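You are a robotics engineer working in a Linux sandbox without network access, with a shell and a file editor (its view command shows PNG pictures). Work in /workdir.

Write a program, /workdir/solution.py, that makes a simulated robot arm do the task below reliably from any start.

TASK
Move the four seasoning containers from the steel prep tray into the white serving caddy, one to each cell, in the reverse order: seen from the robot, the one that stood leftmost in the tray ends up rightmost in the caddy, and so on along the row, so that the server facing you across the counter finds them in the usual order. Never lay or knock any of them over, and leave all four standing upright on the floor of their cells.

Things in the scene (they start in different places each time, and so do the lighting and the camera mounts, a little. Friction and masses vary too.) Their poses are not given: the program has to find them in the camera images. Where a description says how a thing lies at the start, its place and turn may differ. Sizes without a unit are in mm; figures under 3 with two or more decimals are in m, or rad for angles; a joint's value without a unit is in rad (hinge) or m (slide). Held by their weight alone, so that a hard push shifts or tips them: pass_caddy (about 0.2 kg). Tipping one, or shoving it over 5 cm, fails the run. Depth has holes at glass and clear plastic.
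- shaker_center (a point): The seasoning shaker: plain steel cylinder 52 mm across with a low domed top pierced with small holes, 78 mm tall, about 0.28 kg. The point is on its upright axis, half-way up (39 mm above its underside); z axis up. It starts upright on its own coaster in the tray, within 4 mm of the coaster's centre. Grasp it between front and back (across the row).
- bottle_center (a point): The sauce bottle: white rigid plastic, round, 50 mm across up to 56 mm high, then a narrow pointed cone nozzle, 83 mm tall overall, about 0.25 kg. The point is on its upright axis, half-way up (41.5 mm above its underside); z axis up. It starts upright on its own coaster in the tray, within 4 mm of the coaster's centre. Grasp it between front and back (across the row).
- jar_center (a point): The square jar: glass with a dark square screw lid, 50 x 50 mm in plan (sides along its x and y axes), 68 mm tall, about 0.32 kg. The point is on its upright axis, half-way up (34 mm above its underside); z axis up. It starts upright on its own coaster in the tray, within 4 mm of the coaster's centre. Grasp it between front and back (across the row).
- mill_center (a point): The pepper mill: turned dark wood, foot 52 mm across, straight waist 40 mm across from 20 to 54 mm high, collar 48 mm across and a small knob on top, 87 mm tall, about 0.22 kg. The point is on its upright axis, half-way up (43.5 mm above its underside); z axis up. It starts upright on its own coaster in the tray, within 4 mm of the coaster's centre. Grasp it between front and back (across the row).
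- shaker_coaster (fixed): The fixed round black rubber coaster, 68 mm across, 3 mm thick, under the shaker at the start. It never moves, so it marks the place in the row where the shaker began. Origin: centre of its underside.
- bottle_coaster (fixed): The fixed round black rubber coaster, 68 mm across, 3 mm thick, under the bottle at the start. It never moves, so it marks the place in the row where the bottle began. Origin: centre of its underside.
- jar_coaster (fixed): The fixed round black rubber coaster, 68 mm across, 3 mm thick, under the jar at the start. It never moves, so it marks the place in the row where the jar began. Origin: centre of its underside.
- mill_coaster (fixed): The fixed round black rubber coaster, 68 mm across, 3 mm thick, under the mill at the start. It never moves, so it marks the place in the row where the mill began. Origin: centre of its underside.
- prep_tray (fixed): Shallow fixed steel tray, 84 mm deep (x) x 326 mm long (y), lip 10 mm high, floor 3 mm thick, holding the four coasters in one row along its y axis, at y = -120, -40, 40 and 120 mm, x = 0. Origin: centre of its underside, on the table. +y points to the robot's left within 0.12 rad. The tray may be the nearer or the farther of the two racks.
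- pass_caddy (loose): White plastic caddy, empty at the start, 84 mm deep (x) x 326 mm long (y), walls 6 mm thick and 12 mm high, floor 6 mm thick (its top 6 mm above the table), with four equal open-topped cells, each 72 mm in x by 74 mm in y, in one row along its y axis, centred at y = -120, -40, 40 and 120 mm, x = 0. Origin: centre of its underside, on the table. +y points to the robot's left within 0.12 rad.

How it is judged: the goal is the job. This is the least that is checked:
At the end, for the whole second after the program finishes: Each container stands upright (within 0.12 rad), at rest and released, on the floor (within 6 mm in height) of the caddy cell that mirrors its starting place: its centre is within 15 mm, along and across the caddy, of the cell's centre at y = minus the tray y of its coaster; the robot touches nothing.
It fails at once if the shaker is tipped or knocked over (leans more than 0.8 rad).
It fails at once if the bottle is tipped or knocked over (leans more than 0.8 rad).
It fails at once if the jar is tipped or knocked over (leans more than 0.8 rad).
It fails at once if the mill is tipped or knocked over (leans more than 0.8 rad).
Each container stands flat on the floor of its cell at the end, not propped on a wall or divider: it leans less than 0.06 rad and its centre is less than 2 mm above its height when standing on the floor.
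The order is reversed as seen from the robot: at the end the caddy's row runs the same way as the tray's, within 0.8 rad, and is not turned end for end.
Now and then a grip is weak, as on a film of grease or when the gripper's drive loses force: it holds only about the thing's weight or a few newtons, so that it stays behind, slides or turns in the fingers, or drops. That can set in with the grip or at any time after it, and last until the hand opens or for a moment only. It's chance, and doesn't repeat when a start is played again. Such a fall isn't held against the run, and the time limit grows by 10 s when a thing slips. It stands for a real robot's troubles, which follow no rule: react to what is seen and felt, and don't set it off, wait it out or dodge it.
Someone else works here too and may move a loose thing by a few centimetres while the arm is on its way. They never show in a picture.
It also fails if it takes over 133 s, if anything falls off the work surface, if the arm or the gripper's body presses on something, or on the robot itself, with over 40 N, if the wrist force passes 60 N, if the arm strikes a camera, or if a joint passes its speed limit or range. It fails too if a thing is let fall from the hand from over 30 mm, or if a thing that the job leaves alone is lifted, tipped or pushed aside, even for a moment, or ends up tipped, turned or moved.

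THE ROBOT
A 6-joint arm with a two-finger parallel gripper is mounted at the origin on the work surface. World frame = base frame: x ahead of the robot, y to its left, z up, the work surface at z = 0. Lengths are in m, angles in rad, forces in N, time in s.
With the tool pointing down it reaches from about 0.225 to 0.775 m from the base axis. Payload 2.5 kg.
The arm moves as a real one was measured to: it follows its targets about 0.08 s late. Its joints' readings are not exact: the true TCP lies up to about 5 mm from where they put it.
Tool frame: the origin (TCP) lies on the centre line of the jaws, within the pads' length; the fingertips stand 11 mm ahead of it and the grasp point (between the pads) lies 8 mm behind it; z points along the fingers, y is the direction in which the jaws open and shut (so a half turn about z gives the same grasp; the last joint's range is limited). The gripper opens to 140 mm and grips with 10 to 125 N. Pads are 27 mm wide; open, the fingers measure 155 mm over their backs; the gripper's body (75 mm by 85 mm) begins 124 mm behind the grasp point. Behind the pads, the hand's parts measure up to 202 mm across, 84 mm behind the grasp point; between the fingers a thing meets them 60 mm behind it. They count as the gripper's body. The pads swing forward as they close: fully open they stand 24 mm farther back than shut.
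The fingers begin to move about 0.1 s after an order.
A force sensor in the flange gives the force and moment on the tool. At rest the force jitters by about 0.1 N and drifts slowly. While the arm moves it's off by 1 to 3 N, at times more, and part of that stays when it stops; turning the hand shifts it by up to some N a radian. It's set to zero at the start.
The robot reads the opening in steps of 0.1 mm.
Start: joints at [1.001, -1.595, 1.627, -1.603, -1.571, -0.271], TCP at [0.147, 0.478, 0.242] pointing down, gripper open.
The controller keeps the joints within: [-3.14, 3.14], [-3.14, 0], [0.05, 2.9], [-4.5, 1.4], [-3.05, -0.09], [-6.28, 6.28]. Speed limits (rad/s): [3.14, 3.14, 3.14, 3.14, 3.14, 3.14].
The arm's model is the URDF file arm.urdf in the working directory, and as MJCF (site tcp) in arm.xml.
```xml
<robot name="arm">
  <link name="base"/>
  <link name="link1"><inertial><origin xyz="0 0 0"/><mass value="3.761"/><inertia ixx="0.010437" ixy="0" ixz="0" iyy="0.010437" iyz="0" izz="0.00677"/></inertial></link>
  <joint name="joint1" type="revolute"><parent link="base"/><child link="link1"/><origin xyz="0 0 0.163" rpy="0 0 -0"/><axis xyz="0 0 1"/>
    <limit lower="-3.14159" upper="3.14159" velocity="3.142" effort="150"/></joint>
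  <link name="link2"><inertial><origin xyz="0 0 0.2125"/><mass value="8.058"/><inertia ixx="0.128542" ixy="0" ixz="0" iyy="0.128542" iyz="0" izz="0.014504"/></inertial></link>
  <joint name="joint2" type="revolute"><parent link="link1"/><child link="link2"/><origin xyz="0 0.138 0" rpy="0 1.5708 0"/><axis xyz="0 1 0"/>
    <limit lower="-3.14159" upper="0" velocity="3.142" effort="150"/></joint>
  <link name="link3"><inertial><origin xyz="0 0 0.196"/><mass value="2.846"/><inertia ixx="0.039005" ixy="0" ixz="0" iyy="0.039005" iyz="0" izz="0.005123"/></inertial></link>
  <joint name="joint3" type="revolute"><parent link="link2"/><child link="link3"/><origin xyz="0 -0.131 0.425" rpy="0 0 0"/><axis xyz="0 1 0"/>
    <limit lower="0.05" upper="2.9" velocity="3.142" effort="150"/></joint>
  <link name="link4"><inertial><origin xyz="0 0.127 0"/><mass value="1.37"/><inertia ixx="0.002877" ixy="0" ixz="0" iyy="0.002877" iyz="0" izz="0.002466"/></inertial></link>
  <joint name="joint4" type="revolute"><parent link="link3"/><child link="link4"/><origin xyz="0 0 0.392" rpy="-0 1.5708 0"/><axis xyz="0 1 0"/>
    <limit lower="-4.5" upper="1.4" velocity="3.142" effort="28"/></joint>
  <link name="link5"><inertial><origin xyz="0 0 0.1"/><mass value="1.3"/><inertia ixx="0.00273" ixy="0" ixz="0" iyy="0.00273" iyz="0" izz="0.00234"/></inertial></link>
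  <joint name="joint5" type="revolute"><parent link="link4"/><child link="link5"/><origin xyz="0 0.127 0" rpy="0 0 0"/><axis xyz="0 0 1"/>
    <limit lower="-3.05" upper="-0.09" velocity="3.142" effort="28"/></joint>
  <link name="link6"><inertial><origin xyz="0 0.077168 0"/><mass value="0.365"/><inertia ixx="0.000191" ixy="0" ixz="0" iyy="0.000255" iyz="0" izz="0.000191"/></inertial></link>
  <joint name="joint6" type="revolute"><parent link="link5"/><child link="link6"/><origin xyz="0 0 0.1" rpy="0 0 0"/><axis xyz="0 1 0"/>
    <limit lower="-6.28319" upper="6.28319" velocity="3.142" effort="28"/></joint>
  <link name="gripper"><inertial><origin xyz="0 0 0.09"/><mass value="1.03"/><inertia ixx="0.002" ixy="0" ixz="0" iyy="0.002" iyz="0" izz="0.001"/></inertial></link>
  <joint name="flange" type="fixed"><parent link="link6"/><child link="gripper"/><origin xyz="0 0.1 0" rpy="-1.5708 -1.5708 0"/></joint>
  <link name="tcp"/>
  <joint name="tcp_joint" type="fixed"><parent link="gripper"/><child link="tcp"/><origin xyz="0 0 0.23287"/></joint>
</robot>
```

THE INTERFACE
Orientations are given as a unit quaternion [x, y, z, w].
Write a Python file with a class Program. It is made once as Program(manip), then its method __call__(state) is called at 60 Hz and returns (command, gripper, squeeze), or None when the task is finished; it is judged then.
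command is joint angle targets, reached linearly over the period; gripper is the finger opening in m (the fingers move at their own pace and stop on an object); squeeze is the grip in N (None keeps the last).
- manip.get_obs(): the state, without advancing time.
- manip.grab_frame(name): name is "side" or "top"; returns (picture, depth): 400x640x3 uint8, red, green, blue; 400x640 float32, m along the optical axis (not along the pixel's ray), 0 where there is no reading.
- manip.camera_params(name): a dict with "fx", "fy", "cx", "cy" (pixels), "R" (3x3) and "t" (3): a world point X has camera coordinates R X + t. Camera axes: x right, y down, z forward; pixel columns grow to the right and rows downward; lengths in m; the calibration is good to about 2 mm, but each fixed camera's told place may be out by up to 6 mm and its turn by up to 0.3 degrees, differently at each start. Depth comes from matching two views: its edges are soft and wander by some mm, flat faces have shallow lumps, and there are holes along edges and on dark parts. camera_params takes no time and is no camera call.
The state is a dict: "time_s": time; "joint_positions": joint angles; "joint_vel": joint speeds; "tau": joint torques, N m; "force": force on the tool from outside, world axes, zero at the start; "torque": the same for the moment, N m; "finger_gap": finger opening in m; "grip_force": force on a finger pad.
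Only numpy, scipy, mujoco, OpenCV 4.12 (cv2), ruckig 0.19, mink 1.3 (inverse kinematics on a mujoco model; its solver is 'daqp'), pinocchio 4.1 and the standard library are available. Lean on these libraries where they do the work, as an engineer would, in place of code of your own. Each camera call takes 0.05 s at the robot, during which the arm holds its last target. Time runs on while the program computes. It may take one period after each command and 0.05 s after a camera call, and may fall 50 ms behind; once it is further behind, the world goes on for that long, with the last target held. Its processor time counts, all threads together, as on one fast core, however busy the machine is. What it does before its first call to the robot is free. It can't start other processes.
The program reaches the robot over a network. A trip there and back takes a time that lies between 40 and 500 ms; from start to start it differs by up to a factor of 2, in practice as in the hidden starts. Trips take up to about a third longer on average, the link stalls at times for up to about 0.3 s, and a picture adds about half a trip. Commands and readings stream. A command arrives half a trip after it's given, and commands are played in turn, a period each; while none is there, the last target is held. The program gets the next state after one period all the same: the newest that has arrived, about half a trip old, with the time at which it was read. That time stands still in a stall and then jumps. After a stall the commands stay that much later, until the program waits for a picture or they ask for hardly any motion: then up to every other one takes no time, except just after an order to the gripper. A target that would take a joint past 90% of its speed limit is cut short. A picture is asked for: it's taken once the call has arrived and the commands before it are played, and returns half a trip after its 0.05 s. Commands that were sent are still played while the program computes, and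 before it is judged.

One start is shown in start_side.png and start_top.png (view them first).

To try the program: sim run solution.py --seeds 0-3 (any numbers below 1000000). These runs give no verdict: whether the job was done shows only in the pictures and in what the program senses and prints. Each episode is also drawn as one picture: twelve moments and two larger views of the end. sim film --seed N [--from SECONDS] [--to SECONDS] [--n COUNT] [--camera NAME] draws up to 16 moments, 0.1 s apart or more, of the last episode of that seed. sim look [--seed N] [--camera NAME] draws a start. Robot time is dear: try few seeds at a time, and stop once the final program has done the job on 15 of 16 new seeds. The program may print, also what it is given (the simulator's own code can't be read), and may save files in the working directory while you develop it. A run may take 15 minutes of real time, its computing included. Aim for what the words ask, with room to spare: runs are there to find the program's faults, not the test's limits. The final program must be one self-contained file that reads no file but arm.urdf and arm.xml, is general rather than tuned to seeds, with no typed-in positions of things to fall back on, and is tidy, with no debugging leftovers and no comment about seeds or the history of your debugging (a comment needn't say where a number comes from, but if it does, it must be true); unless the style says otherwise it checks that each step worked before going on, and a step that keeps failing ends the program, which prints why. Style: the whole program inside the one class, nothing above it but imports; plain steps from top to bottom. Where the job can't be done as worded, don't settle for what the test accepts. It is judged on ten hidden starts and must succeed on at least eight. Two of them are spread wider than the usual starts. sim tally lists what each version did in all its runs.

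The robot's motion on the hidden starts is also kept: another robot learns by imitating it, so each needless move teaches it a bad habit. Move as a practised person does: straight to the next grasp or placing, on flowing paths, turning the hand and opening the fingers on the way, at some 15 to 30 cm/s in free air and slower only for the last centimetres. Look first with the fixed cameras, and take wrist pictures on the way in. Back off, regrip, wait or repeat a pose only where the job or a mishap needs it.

View /workdir/start_side.png

View /workdir/start_top.png

```bash
cd /workdir; ls -la; cat arm.xml; sim --help; sim run --help; nproc
```

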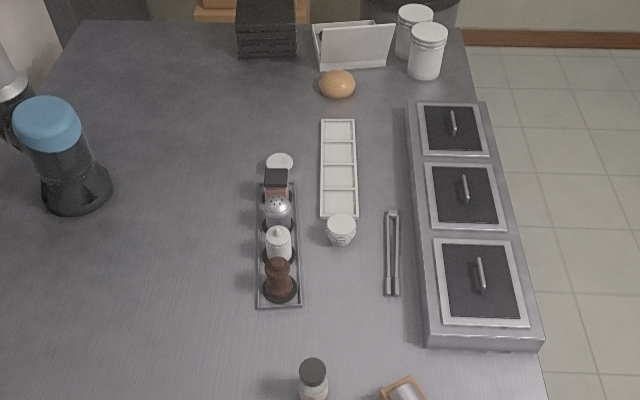

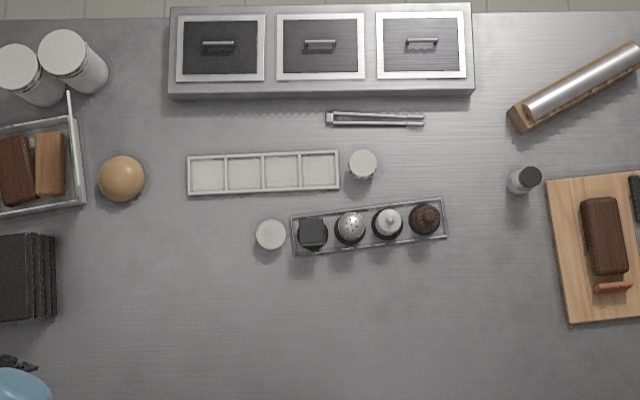

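```text
total 648
drwxr-xr-x  3 agent agent   4096 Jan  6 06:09 .
drwxr-xr-x 23 root  root    4096 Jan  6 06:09 ..
-rw-r--r--  1 agent agent   2854 Jan  1  1970 arm.urdf
-rw-r--r--  1 agent agent   1910 Jan  1  1970 arm.xml
drwxr-xr-x  2 agent agent   4096 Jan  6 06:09 pics
-rw-r--r--  1 agent agent 318986 Jan  1  1970 start_side.png
-rw-r--r--  1 agent agent 322347 Jan  1  1970 start_top.png
<mujoco model="arm">
  <compiler angle="radian" eulerseq="XYZ"/>
  <worldbody>
    <body name="link1" pos="0 0 0.163" euler="0 0 -0">
      <joint name="joint1" axis="0 0 1" range="-3.14159 3.14159" armature="2.92"/>
      <inertial pos="0 0 0" mass="3.761" fullinertia="0.010437 0.010437 0.00677 0 0 0"/>
      <body name="link2" pos="0 0.138 0" euler="0 1.5708 0">
        <joint name="joint2" axis="0 1 0" range="-3.14159 0" armature="2.93"/>
        <inertial pos="0 0 0.2125" mass="8.058" fullinertia="0.128542 0.128542 0.014504 0 0 0"/>
        <body name="link3" pos="0 -0.131 0.425" euler="0 0 0">
          <joint name="joint3" axis="0 1 0" range="0.05 2.9" armature="2.59"/>
          <inertial pos="0 0 0.196" mass="2.846" fullinertia="0.039005 0.039005 0.005123 0 0 0"/>
          <body name="link4" pos="0 0 0.392" euler="-0 1.5708 0">
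            <joint name="joint4" axis="0 1 0" range="-4.5 1.4" armature="0.304"/>
            <inertial pos="0 0.127 0" mass="1.37" fullinertia="0.002877 0.002877 0.002466 0 0 0"/>
            <body name="link5" pos="0 0.127 0" euler="0 0 0">
              <joint name="joint5" axis="0 0 1" range="-3.05 -0.09" armature="0.299"/>
              <inertial pos="0 0 0.1" mass="1.3" fullinertia="0.00273 0.00273 0.00234 0 0 0"/>
              <body name="link6" pos="0 0 0.1" euler="0 0 0">
                <joint name="joint6" axis="0 1 0" range="-6.28319 6.28319" armature="0.292"/>
                <inertial pos="0 0.077168 0" mass="0.365" fullinertia="0.000191 0.000255 0.000191 0 0 0"/>
                <body name="gripper" pos="0 0.1 0" euler="-1.5708 -1.5708 0">
                  <inertial pos="0 0 0.090" mass="1.03" diaginertia="0.002 0.002 0.001"/>
                  <site name="tcp" pos="0 0 0.23287"/>
                </body>
              </body>
            </body>
          </body>
        </body>
      </body>
    </body>
  </worldbody>
</mujoco>usage: sim [-h] {run,look,film,tally} ...

positional arguments:
  {run,look,film,tally}

options:
  -h, --help            show this help message and exit
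usage: sim run [-h] [--seeds SEEDS] [--film] program

positional arguments:
  program

options:
  -h, --help     show this help message and exit
  --seeds SEEDS
  --film
4
```

```bash
cd /workdir; sim look --help; for s in 1 2 3 4 5 6; do sim look --seed $s; done; ls pics; sim tally
```

```text
usage: sim look [-h] [--seed SEED] [--camera CAMERA]

options:
  -h, --help       show this help message and exit
  --seed SEED
  --camera CAMERA
picture: /workdir/pics/look_1.png
picture: /workdir/pics/look_2.png
picture: /workdir/pics/look_3.png
picture: /workdir/pics/look_4.png
picture: /workdir/pics/look_5.png
picture: /workdir/pics/look_6.png
look_1.png
look_2.png
look_3.png
look_4.png
look_5.png
look_6.png
no runs yet
```

```bash
cd /workdir; python3 -c "
import cv2,numpy as np
im=[cv2.imread(f'pics/look_{i}.png') for i in range(1,7)]
print(im[0].shape)
cv2.imwrite('m.png',np.vstack(im[:3]));cv2.imwrite('m2.png',np.vstack(im[3:]))"
```

View /workdir/m.png

View /workdir/m2.png

```text
(400, 640, 3)
```

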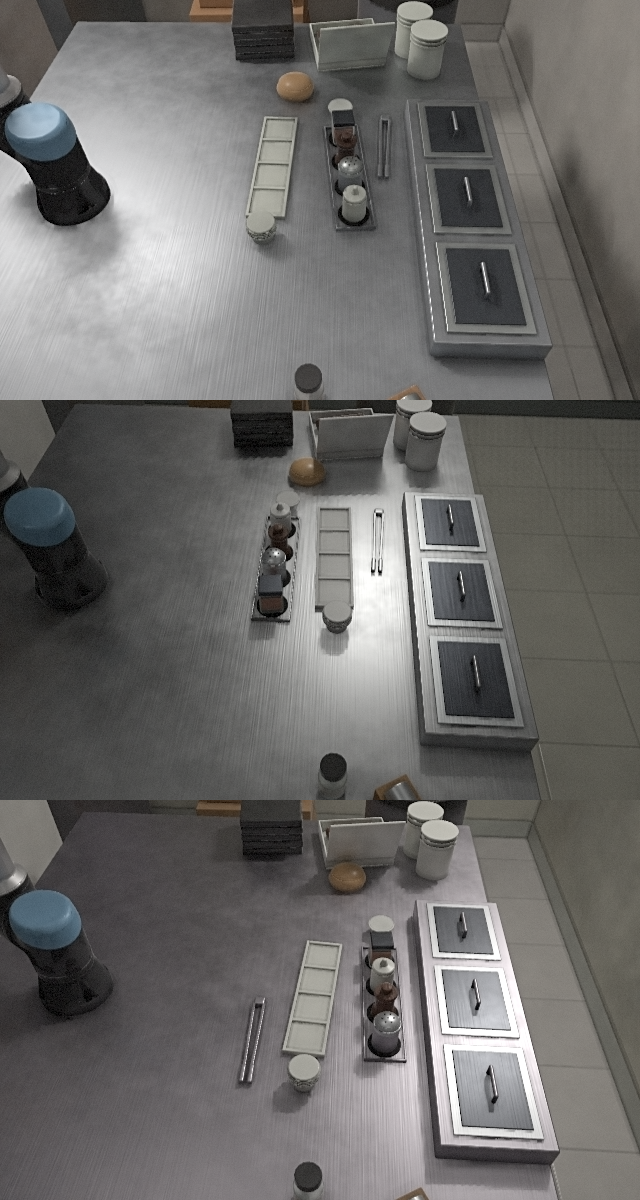

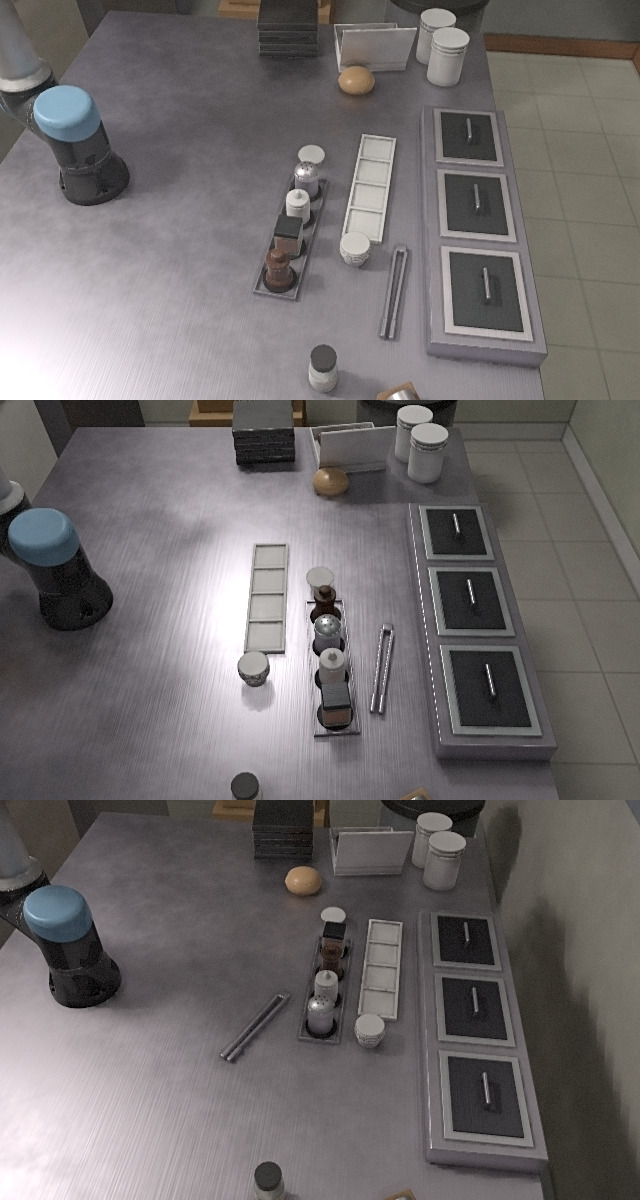

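```bash
cd /workdir; mkdir -p data; cat > cap.py <<'E'
import numpy as np, pickle, time, os
class Program:
    def __init__(s, m):
        s.m=m; s.n=0
    def __call__(s, st):
        if s.n==0:
            s.q=np.array(st['joint_positions']); print(st)
            d={}
            for k in range(2):
              for c in ('top','side'):
                t0=s.m.get_obs()['time_s']
                d[c,k]=s.m.grab_frame(c); d[c]=s.m.camera_params(c)
                print(c,t0,s.m.get_obs()['time_s'])
            pickle.dump(d,open('/workdir/data/cap_%d.pkl'%time.time_ns(),'wb'))
            print(d['top'],d['side'])
        s.n+=1
        if s.n>3: return None
        return s.q,0.14,None
E
time sim run cap.py --seeds 0-7; ls data pics
```

```text
seed 0: ran (1.92 s)
  peaks (forces smoothed over 0.04 s; joint_speed as a share of its limit): {'wrist_N': 0.03, 'joint_speed': 0.0}
  printed:
    {'time_s': 0.0, 'joint_positions': array([ 1.000704, -1.5945  ,  1.6272  , -1.6035  , -1.5708  , -0.271308]), 'joint_vel': array([ 0.00181521, -0.00096386, -0.00399482, -0.0016028 , -0.00314654,
           -0.00031771]), 'tau': array([ 1.28151895e-02, -2.24029442e+01, -2.37099780e+01, -2.65475247e+00,
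           -4.08112172e-03,  6.05716691e-03]), 'force': array([0., 0., 0.]), 'torque': array([-7.89929833e-05, -1.11145651e-03,  6.72331603e-04]), 'grip_force': 0.0, 'finger_gap': 0.13996499999999998}
    top 0.0 0.1083
    side 0.1083 0.2417
    top 0.2417 0.3833
    side 0.3833 0.5167
    {'fx': 564.4362125168435, 'fy': 564.4362125168435, 'cx': 326.61826846780133, 'cy': 194.92820686045496, 'R': array([[-0.007308  , -0.99997171,  0.00178013],
           [-0.98614477,  0.0069119 , -0.16574291],
           [ 0.16572592, -0.00296672, -0.98616739]]), 't': array([-0.04020301,  0.54533504,  1.11135609])} {'fx': 552.3256346224665, 'fy': 552.3256346224665, 'cx': 316.43704181207727, 'cy': 194.76381437647757, 'R': array([[ 0.99791212,  0.06433376,  0.00570647],
           [ 0.05106844, -0.73187263, -0.67952518],
           [-0.03954   ,  0.67839783, -0.73362999]]), 't': array([-0.5396426 , -0.01764568,  1.22997261])}
seed 1: ran (2.02 s, 0.2 s of it while the program computed)
  peaks (forces smoothed over 0.04 s; joint_speed as a share of its limit): {'wrist_N': 0.03, 'joint_speed': 0.0}
  printed:
    {'time_s': 0.0, 'joint_positions': array([ 1.000704, -1.5945  ,  1.6272  , -1.6035  , -1.5708  , -0.271296]), 'joint_vel': array([-0.00075131,  0.00084536, -0.00344743, -0.00021262,  0.00399527,
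            0.00292064]), 'tau': array([ 1.61043941e-02, -2.24228340e+01, -2.37024709e+01, -2.65249993e+00,
            1.26799327e-02,  1.41148185e-02]), 'force': array([0., 0., 0.]), 'torque': array([0.01288241, 0.00858778, 0.00485423]), 'grip_force': 0.0, 'finger_gap': 0.13996499999999998}
    top 0.0 0.2917
    side 0.2917 0.4083
    top 0.4083 0.5167
    side 0.5167 0.625
    {'fx': 564.4362125168435, 'fy': 564.4362125168435, 'cx': 326.61826846780133, 'cy': 194.92820686045496, 'R': array([[-2.02269106e-02, -9.99790583e-01, -3.10842748e-03],
           [-9.84677116e-01,  2.04595877e-02, -1.73183087e-01],
           [ 1.73210417e-01, -4.42161427e-04, -9.84884742e-01]]), 't': array([-0.0198842 ,  0.53963216,  1.13186696])} {'fx': 552.3256346224665, 'fy': 552.3256346224665, 'cx': 316.43704181207727, 'cy': 194.76381437647757, 'R': array([[ 0.9990692 ,  0.03858565, -0.01928437],
           [ 0.01570897, -0.74180781, -0.67042852],
           [-0.04017421,  0.66950154, -0.74172348]]), 't': array([-0.53839474,  0.00822742,  1.23198757])}
seed 2: ran (1.82 s)
  peaks (forces smoothed over 0.04 s; joint_speed as a share of its limit): {'wrist_N': 0.03, 'joint_speed': 0.0}
  printed:
    {'time_s': 0.0, 'joint_positions': array([ 1.000704, -1.5945  ,  1.6272  , -1.6035  , -1.5708  , -0.271296]), 'joint_vel': array([-0.00121413, -0.00147185,  0.002082  ,  0.00128092,  0.00219693,
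           -0.00304672]), 'tau': array([ 1.28696786e-02, -2.24362041e+01, -2.37105707e+01, -2.65505485e+00,
           -2.70481430e-03, -1.09359079e-02]), 'force': array([0., 0., 0.]), 'torque': array([-0.00019776,  0.00187153,  0.00141131]), 'grip_force': 0.0, 'finger_gap': 0.13996499999999998}
    top 0.0 0.0917
    side 0.0917 0.2083
    top 0.2083 0.3167
    side 0.3167 0.4333
    {'fx': 564.4362125168435, 'fy': 564.4362125168435, 'cx': 326.61826846780133, 'cy': 194.92820686045496, 'R': array([[ 0.01199246, -0.99955012,  0.02749052],
           [-0.98556615, -0.01645861, -0.16848878],
           [ 0.16886544, -0.02507313, -0.98532015]]), 't': array([-0.05149278,  0.54566976,  1.13838749])} {'fx': 552.3256346224665, 'fy': 552.3256346224665, 'cx': 316.43704181207727, 'cy': 194.76381437647757, 'R': array([[ 0.99882512,  0.04748005,  0.00969684],
           [ 0.04235458, -0.75809611, -0.65076599],
           [-0.02354726,  0.65041212, -0.75921643]]), 't': array([-0.55491474, -0.02138603,  1.23767695])}
seed 3: ran (1.92 s, 0.06 s of it while the program computed)
  peaks (forces smoothed over 0.04 s; joint_speed as a share of its limit): {'wrist_N': 0.03, 'joint_speed': 0.0}
  printed:
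    {'time_s': 0.0, 'joint_positions': array([ 1.000704, -1.5945  ,  1.6272  , -1.6035  , -1.5708  , -0.271296]), 'joint_vel': array([-0.00182534,  0.00204548,  0.00012803,  0.00201971, -0.00078511,
           -0.00217515]), 'tau': array([ 1.74687450e-04, -2.24586673e+01, -2.37139879e+01, -2.63803801e+00,
            4.45273470e-03, -2.18514423e-03]), 'force': array([0., 0., 0.]), 'torque': array([-0.01014161,  0.00158845,  0.0077312 ]), 'grip_force': 0.0, 'finger_gap': 0.13996499999999998}
    top 0.0 0.15
    side 0.15 0.275
    top 0.275 0.4
    side 0.4 0.525
    {'fx': 564.4362125168435, 'fy': 564.4362125168435, 'cx': 326.61826846780133, 'cy': 194.92820686045496, 'R': array([[ 0.0232081 , -0.99970637, -0.00696852],
           [-0.98993347, -0.02200665, -0.1398121 ],
           [ 0.1396177 ,  0.01014314, -0.99015353]]), 't': array([-0.02983878,  0.5256652 ,  1.15177373])} {'fx': 552.3256346224665, 'fy': 552.3256346224665, 'cx': 316.43704181207727, 'cy': 194.76381437647757, 'R': array([[ 0.99835355,  0.05693435,  0.00697579],
           [ 0.04696505, -0.74153968, -0.66926317],
           [-0.03293124,  0.66848889, -0.74299269]]), 't': array([-0.52799216, -0.01314156,  1.21029605])}
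seed 4: ran (1.82 s)
  peaks (forces smoothed over 0.04 s; joint_speed as a share of its limit): {'wrist_N': 0.03, 'joint_speed': 0.0}
  printed:
    {'time_s': 0.0, 'joint_positions': array([ 1.000704, -1.5945  ,  1.6272  , -1.6035  , -1.5708  , -0.271296]), 'joint_vel': array([-0.00044633,  0.00106997, -0.00133379, -0.0017148 , -0.00176491,
            0.00056513]), 'tau': array([ 1.02244597e-02, -2.24479728e+01, -2.37140558e+01, -2.64903985e+00,
           -1.62696189e-02, -8.31017874e-03]), 'force': array([0., 0., 0.]), 'torque': array([ 0.00179904, -0.00336481,  0.01574565]), 'grip_force': 0.0, 'finger_gap': 0.13996499999999998}
    top 0.0 0.1
    side 0.1 0.2083
    top 0.2083 0.3167
    side 0.3167 0.425
    {'fx': 564.4362125168435, 'fy': 564.4362125168435, 'cx': 326.61826846780133, 'cy': 194.92820686045496, 'R': array([[ 0.01310962, -0.9997891 , -0.01580789],
           [-0.98412492, -0.01010265, -0.17718939],
           [ 0.17699232,  0.01787982, -0.98404981]]), 't': array([-0.02804724,  0.54593049,  1.13097145])} {'fx': 552.3256346224665, 'fy': 552.3256346224665, 'cx': 316.43704181207727, 'cy': 194.76381437647757, 'R': array([[ 9.93752857e-01,  1.11602577e-01, -3.53436886e-04],
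           [ 8.21165555e-02, -7.33335153e-01, -6.74889935e-01],
           [-7.55786433e-02,  6.70644778e-01, -7.37918323e-01]]), 't': array([-0.50625595, -0.03227331,  1.28091867])}
seed 5: ran (1.82 s)
  peaks (forces smoothed over 0.04 s; joint_speed as a share of its limit): {'wrist_N': 0.03, 'joint_speed': 0.0}
  printed:
    {'time_s': 0.0, 'joint_positions': array([ 1.000704, -1.5945  ,  1.6272  , -1.6035  , -1.5708  , -0.271308]), 'joint_vel': array([ 0.00096779,  0.00410804, -0.00208754, -0.0033707 ,  0.00109193,
           -0.00037606]), 'tau': array([ 1.17247792e-02, -2.24757723e+01, -2.37292481e+01, -2.64204886e+00,
           -2.03405938e-02,  7.05159637e-03]), 'force': array([0., 0., 0.]), 'torque': array([-0.01515347, -0.00532964, -0.0012928 ]), 'grip_force': 0.0, 'finger_gap': 0.13996499999999998}
    top 0.0 0.0917
    side 0.0917 0.2083
    top 0.2083 0.3167
    side 0.3167 0.4333
    {'fx': 564.4362125168435, 'fy': 564.4362125168435, 'cx': 326.61826846780133, 'cy': 194.92820686045496, 'R': array([[-0.01600964, -0.99973688,  0.01642771],
           [-0.98686919,  0.01315827, -0.16098468],
           [ 0.16072616, -0.01878931, -0.98682018]]), 't': array([-0.03329941,  0.53522481,  1.12603978])} {'fx': 552.3256346224665, 'fy': 552.3256346224665, 'cx': 316.43704181207727, 'cy': 194.76381437647757, 'R': array([[ 0.99934647,  0.0321326 , -0.01655683],
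           [ 0.01239216, -0.73482753, -0.67814079],
           [-0.03395684,  0.67749243, -0.73474549]]), 't': array([-0.52837652,  0.02380071,  1.23242785])}
seed 6: ran (1.83 s)
  peaks (forces smoothed over 0.04 s; joint_speed as a share of its limit): {'wrist_N': 0.03, 'joint_speed': 0.0}
  printed:
    {'time_s': 0.0, 'joint_positions': array([ 1.000704, -1.5945  ,  1.6272  , -1.6035  , -1.5708  , -0.271296]), 'joint_vel': array([-2.04706941e-03,  3.39096659e-03, -4.71616975e-06, -2.00784825e-03,
           -1.24092668e-03,  8.42013599e-04]), 'tau': array([ 5.50791583e-03, -2.24495737e+01, -2.37115743e+01, -2.63482566e+00,
            1.18113840e-02,  6.77247265e-03]), 'force': array([0., 0., 0.]), 'torque': array([ 0.00187428, -0.01014094,  0.00699255]), 'grip_force': 0.0, 'finger_gap': 0.13996499999999998}
    top 0.0 0.1
    side 0.1 0.2167
    top 0.2167 0.325
    side 0.325 0.4417
    {'fx': 564.4362125168435, 'fy': 564.4362125168435, 'cx': 326.61826846780133, 'cy': 194.92820686045496, 'R': array([[ 1.04066133e-02, -9.99945183e-01,  1.15441260e-03],
           [-9.88700127e-01, -1.04622257e-02, -1.49541300e-01],
           [ 1.49545180e-01,  4.14850594e-04, -9.88754806e-01]]), 't': array([-0.05039779,  0.54834736,  1.13090643])} {'fx': 552.3256346224665, 'fy': 552.3256346224665, 'cx': 316.43704181207727, 'cy': 194.76381437647757, 'R': array([[ 0.99477101,  0.09951818,  0.02295123],
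           [ 0.08837754, -0.72616852, -0.6818128 ],
           [-0.05118631,  0.68027598, -0.73116657]]), 't': array([-0.52531233, -0.02221988,  1.2446459 ])}
seed 7: ran (1.97 s)
  peaks (forces smoothed over 0.04 s; joint_speed as a share of its limit): {'wrist_N': 0.03, 'joint_speed': 0.0}
  printed:
    {'time_s': 0.0, 'joint_positions': array([ 1.000704, -1.5945  ,  1.6272  , -1.6035  , -1.5708  , -0.271296]), 'joint_vel': array([-1.52067914e-03,  3.31311245e-04, -8.20374351e-05,  2.76085113e-04,
            3.02553262e-03, -2.46303847e-03]), 'tau': array([ 9.83060959e-03, -2.24324725e+01, -2.37238683e+01, -2.62036044e+00,
           -1.43270305e-02, -2.11037534e-02]), 'force': array([0., 0., 0.]), 'torque': array([ 0.01195034, -0.00416538, -0.01103379]), 'grip_force': 0.0, 'finger_gap': 0.13996499999999998}
    top 0.0 0.1167
    side 0.1167 0.25
    top 0.25 0.4
    side 0.4 0.5583
    {'fx': 564.4362125168435, 'fy': 564.4362125168435, 'cx': 326.61826846780133, 'cy': 194.92820686045496, 'R': array([[ 0.02858407, -0.99951542, -0.0123237 ],
           [-0.98344707, -0.02591343, -0.17933306],
           [ 0.17892681,  0.01724578, -0.98371123]]), 't': array([-0.03412714,  0.54102857,  1.11242731])} {'fx': 552.3256346224665, 'fy': 552.3256346224665, 'cx': 316.43704181207727, 'cy': 194.76381437647757, 'R': array([[ 0.99909013,  0.03737682, -0.02053991],
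           [ 0.01373052, -0.73785641, -0.67481805],
           [-0.04037805,  0.67392202, -0.73769826]]), 't': array([-0.52055249,  0.00610828,  1.24675469])}
seed 0 drawn, picture: /workdir/pics/film_8_0.png
seed 1 drawn, picture: /workdir/pics/film_8_1.png
seed 2 drawn, picture: /workdir/pics/film_8_2.png
seed 3 drawn, picture: /workdir/pics/film_8_3.png
seed 4 drawn, picture: /workdir/pics/film_8_4.png
seed 5 drawn, picture: /workdir/pics/film_8_5.png
seed 6 drawn, picture: /workdir/pics/film_8_6.png
seed 7 drawn, picture: /workdir/pics/film_8_7.png
8 run
data:
cap_1799215879126289221.pkl
cap_1799215879497467701.pkl
cap_1799215879854848141.pkl
cap_1799215880514666155.pkl
cap_1799215885902712925.pkl
cap_1799215886807250277.pkl
cap_1799215887000621994.pkl
cap_1799215889902835099.pkl

pics:
film_8_0.png
film_8_1.png
film_8_2.png
film_8_3.png
film_8_4.png
film_8_5.png
film_8_6.png
film_8_7.png
look_1.png
look_2.png
look_3.png
look_4.png
look_5.png
look_6.png

real	0m45.046s
user	0m0.035s
sys	0m0.231s
```

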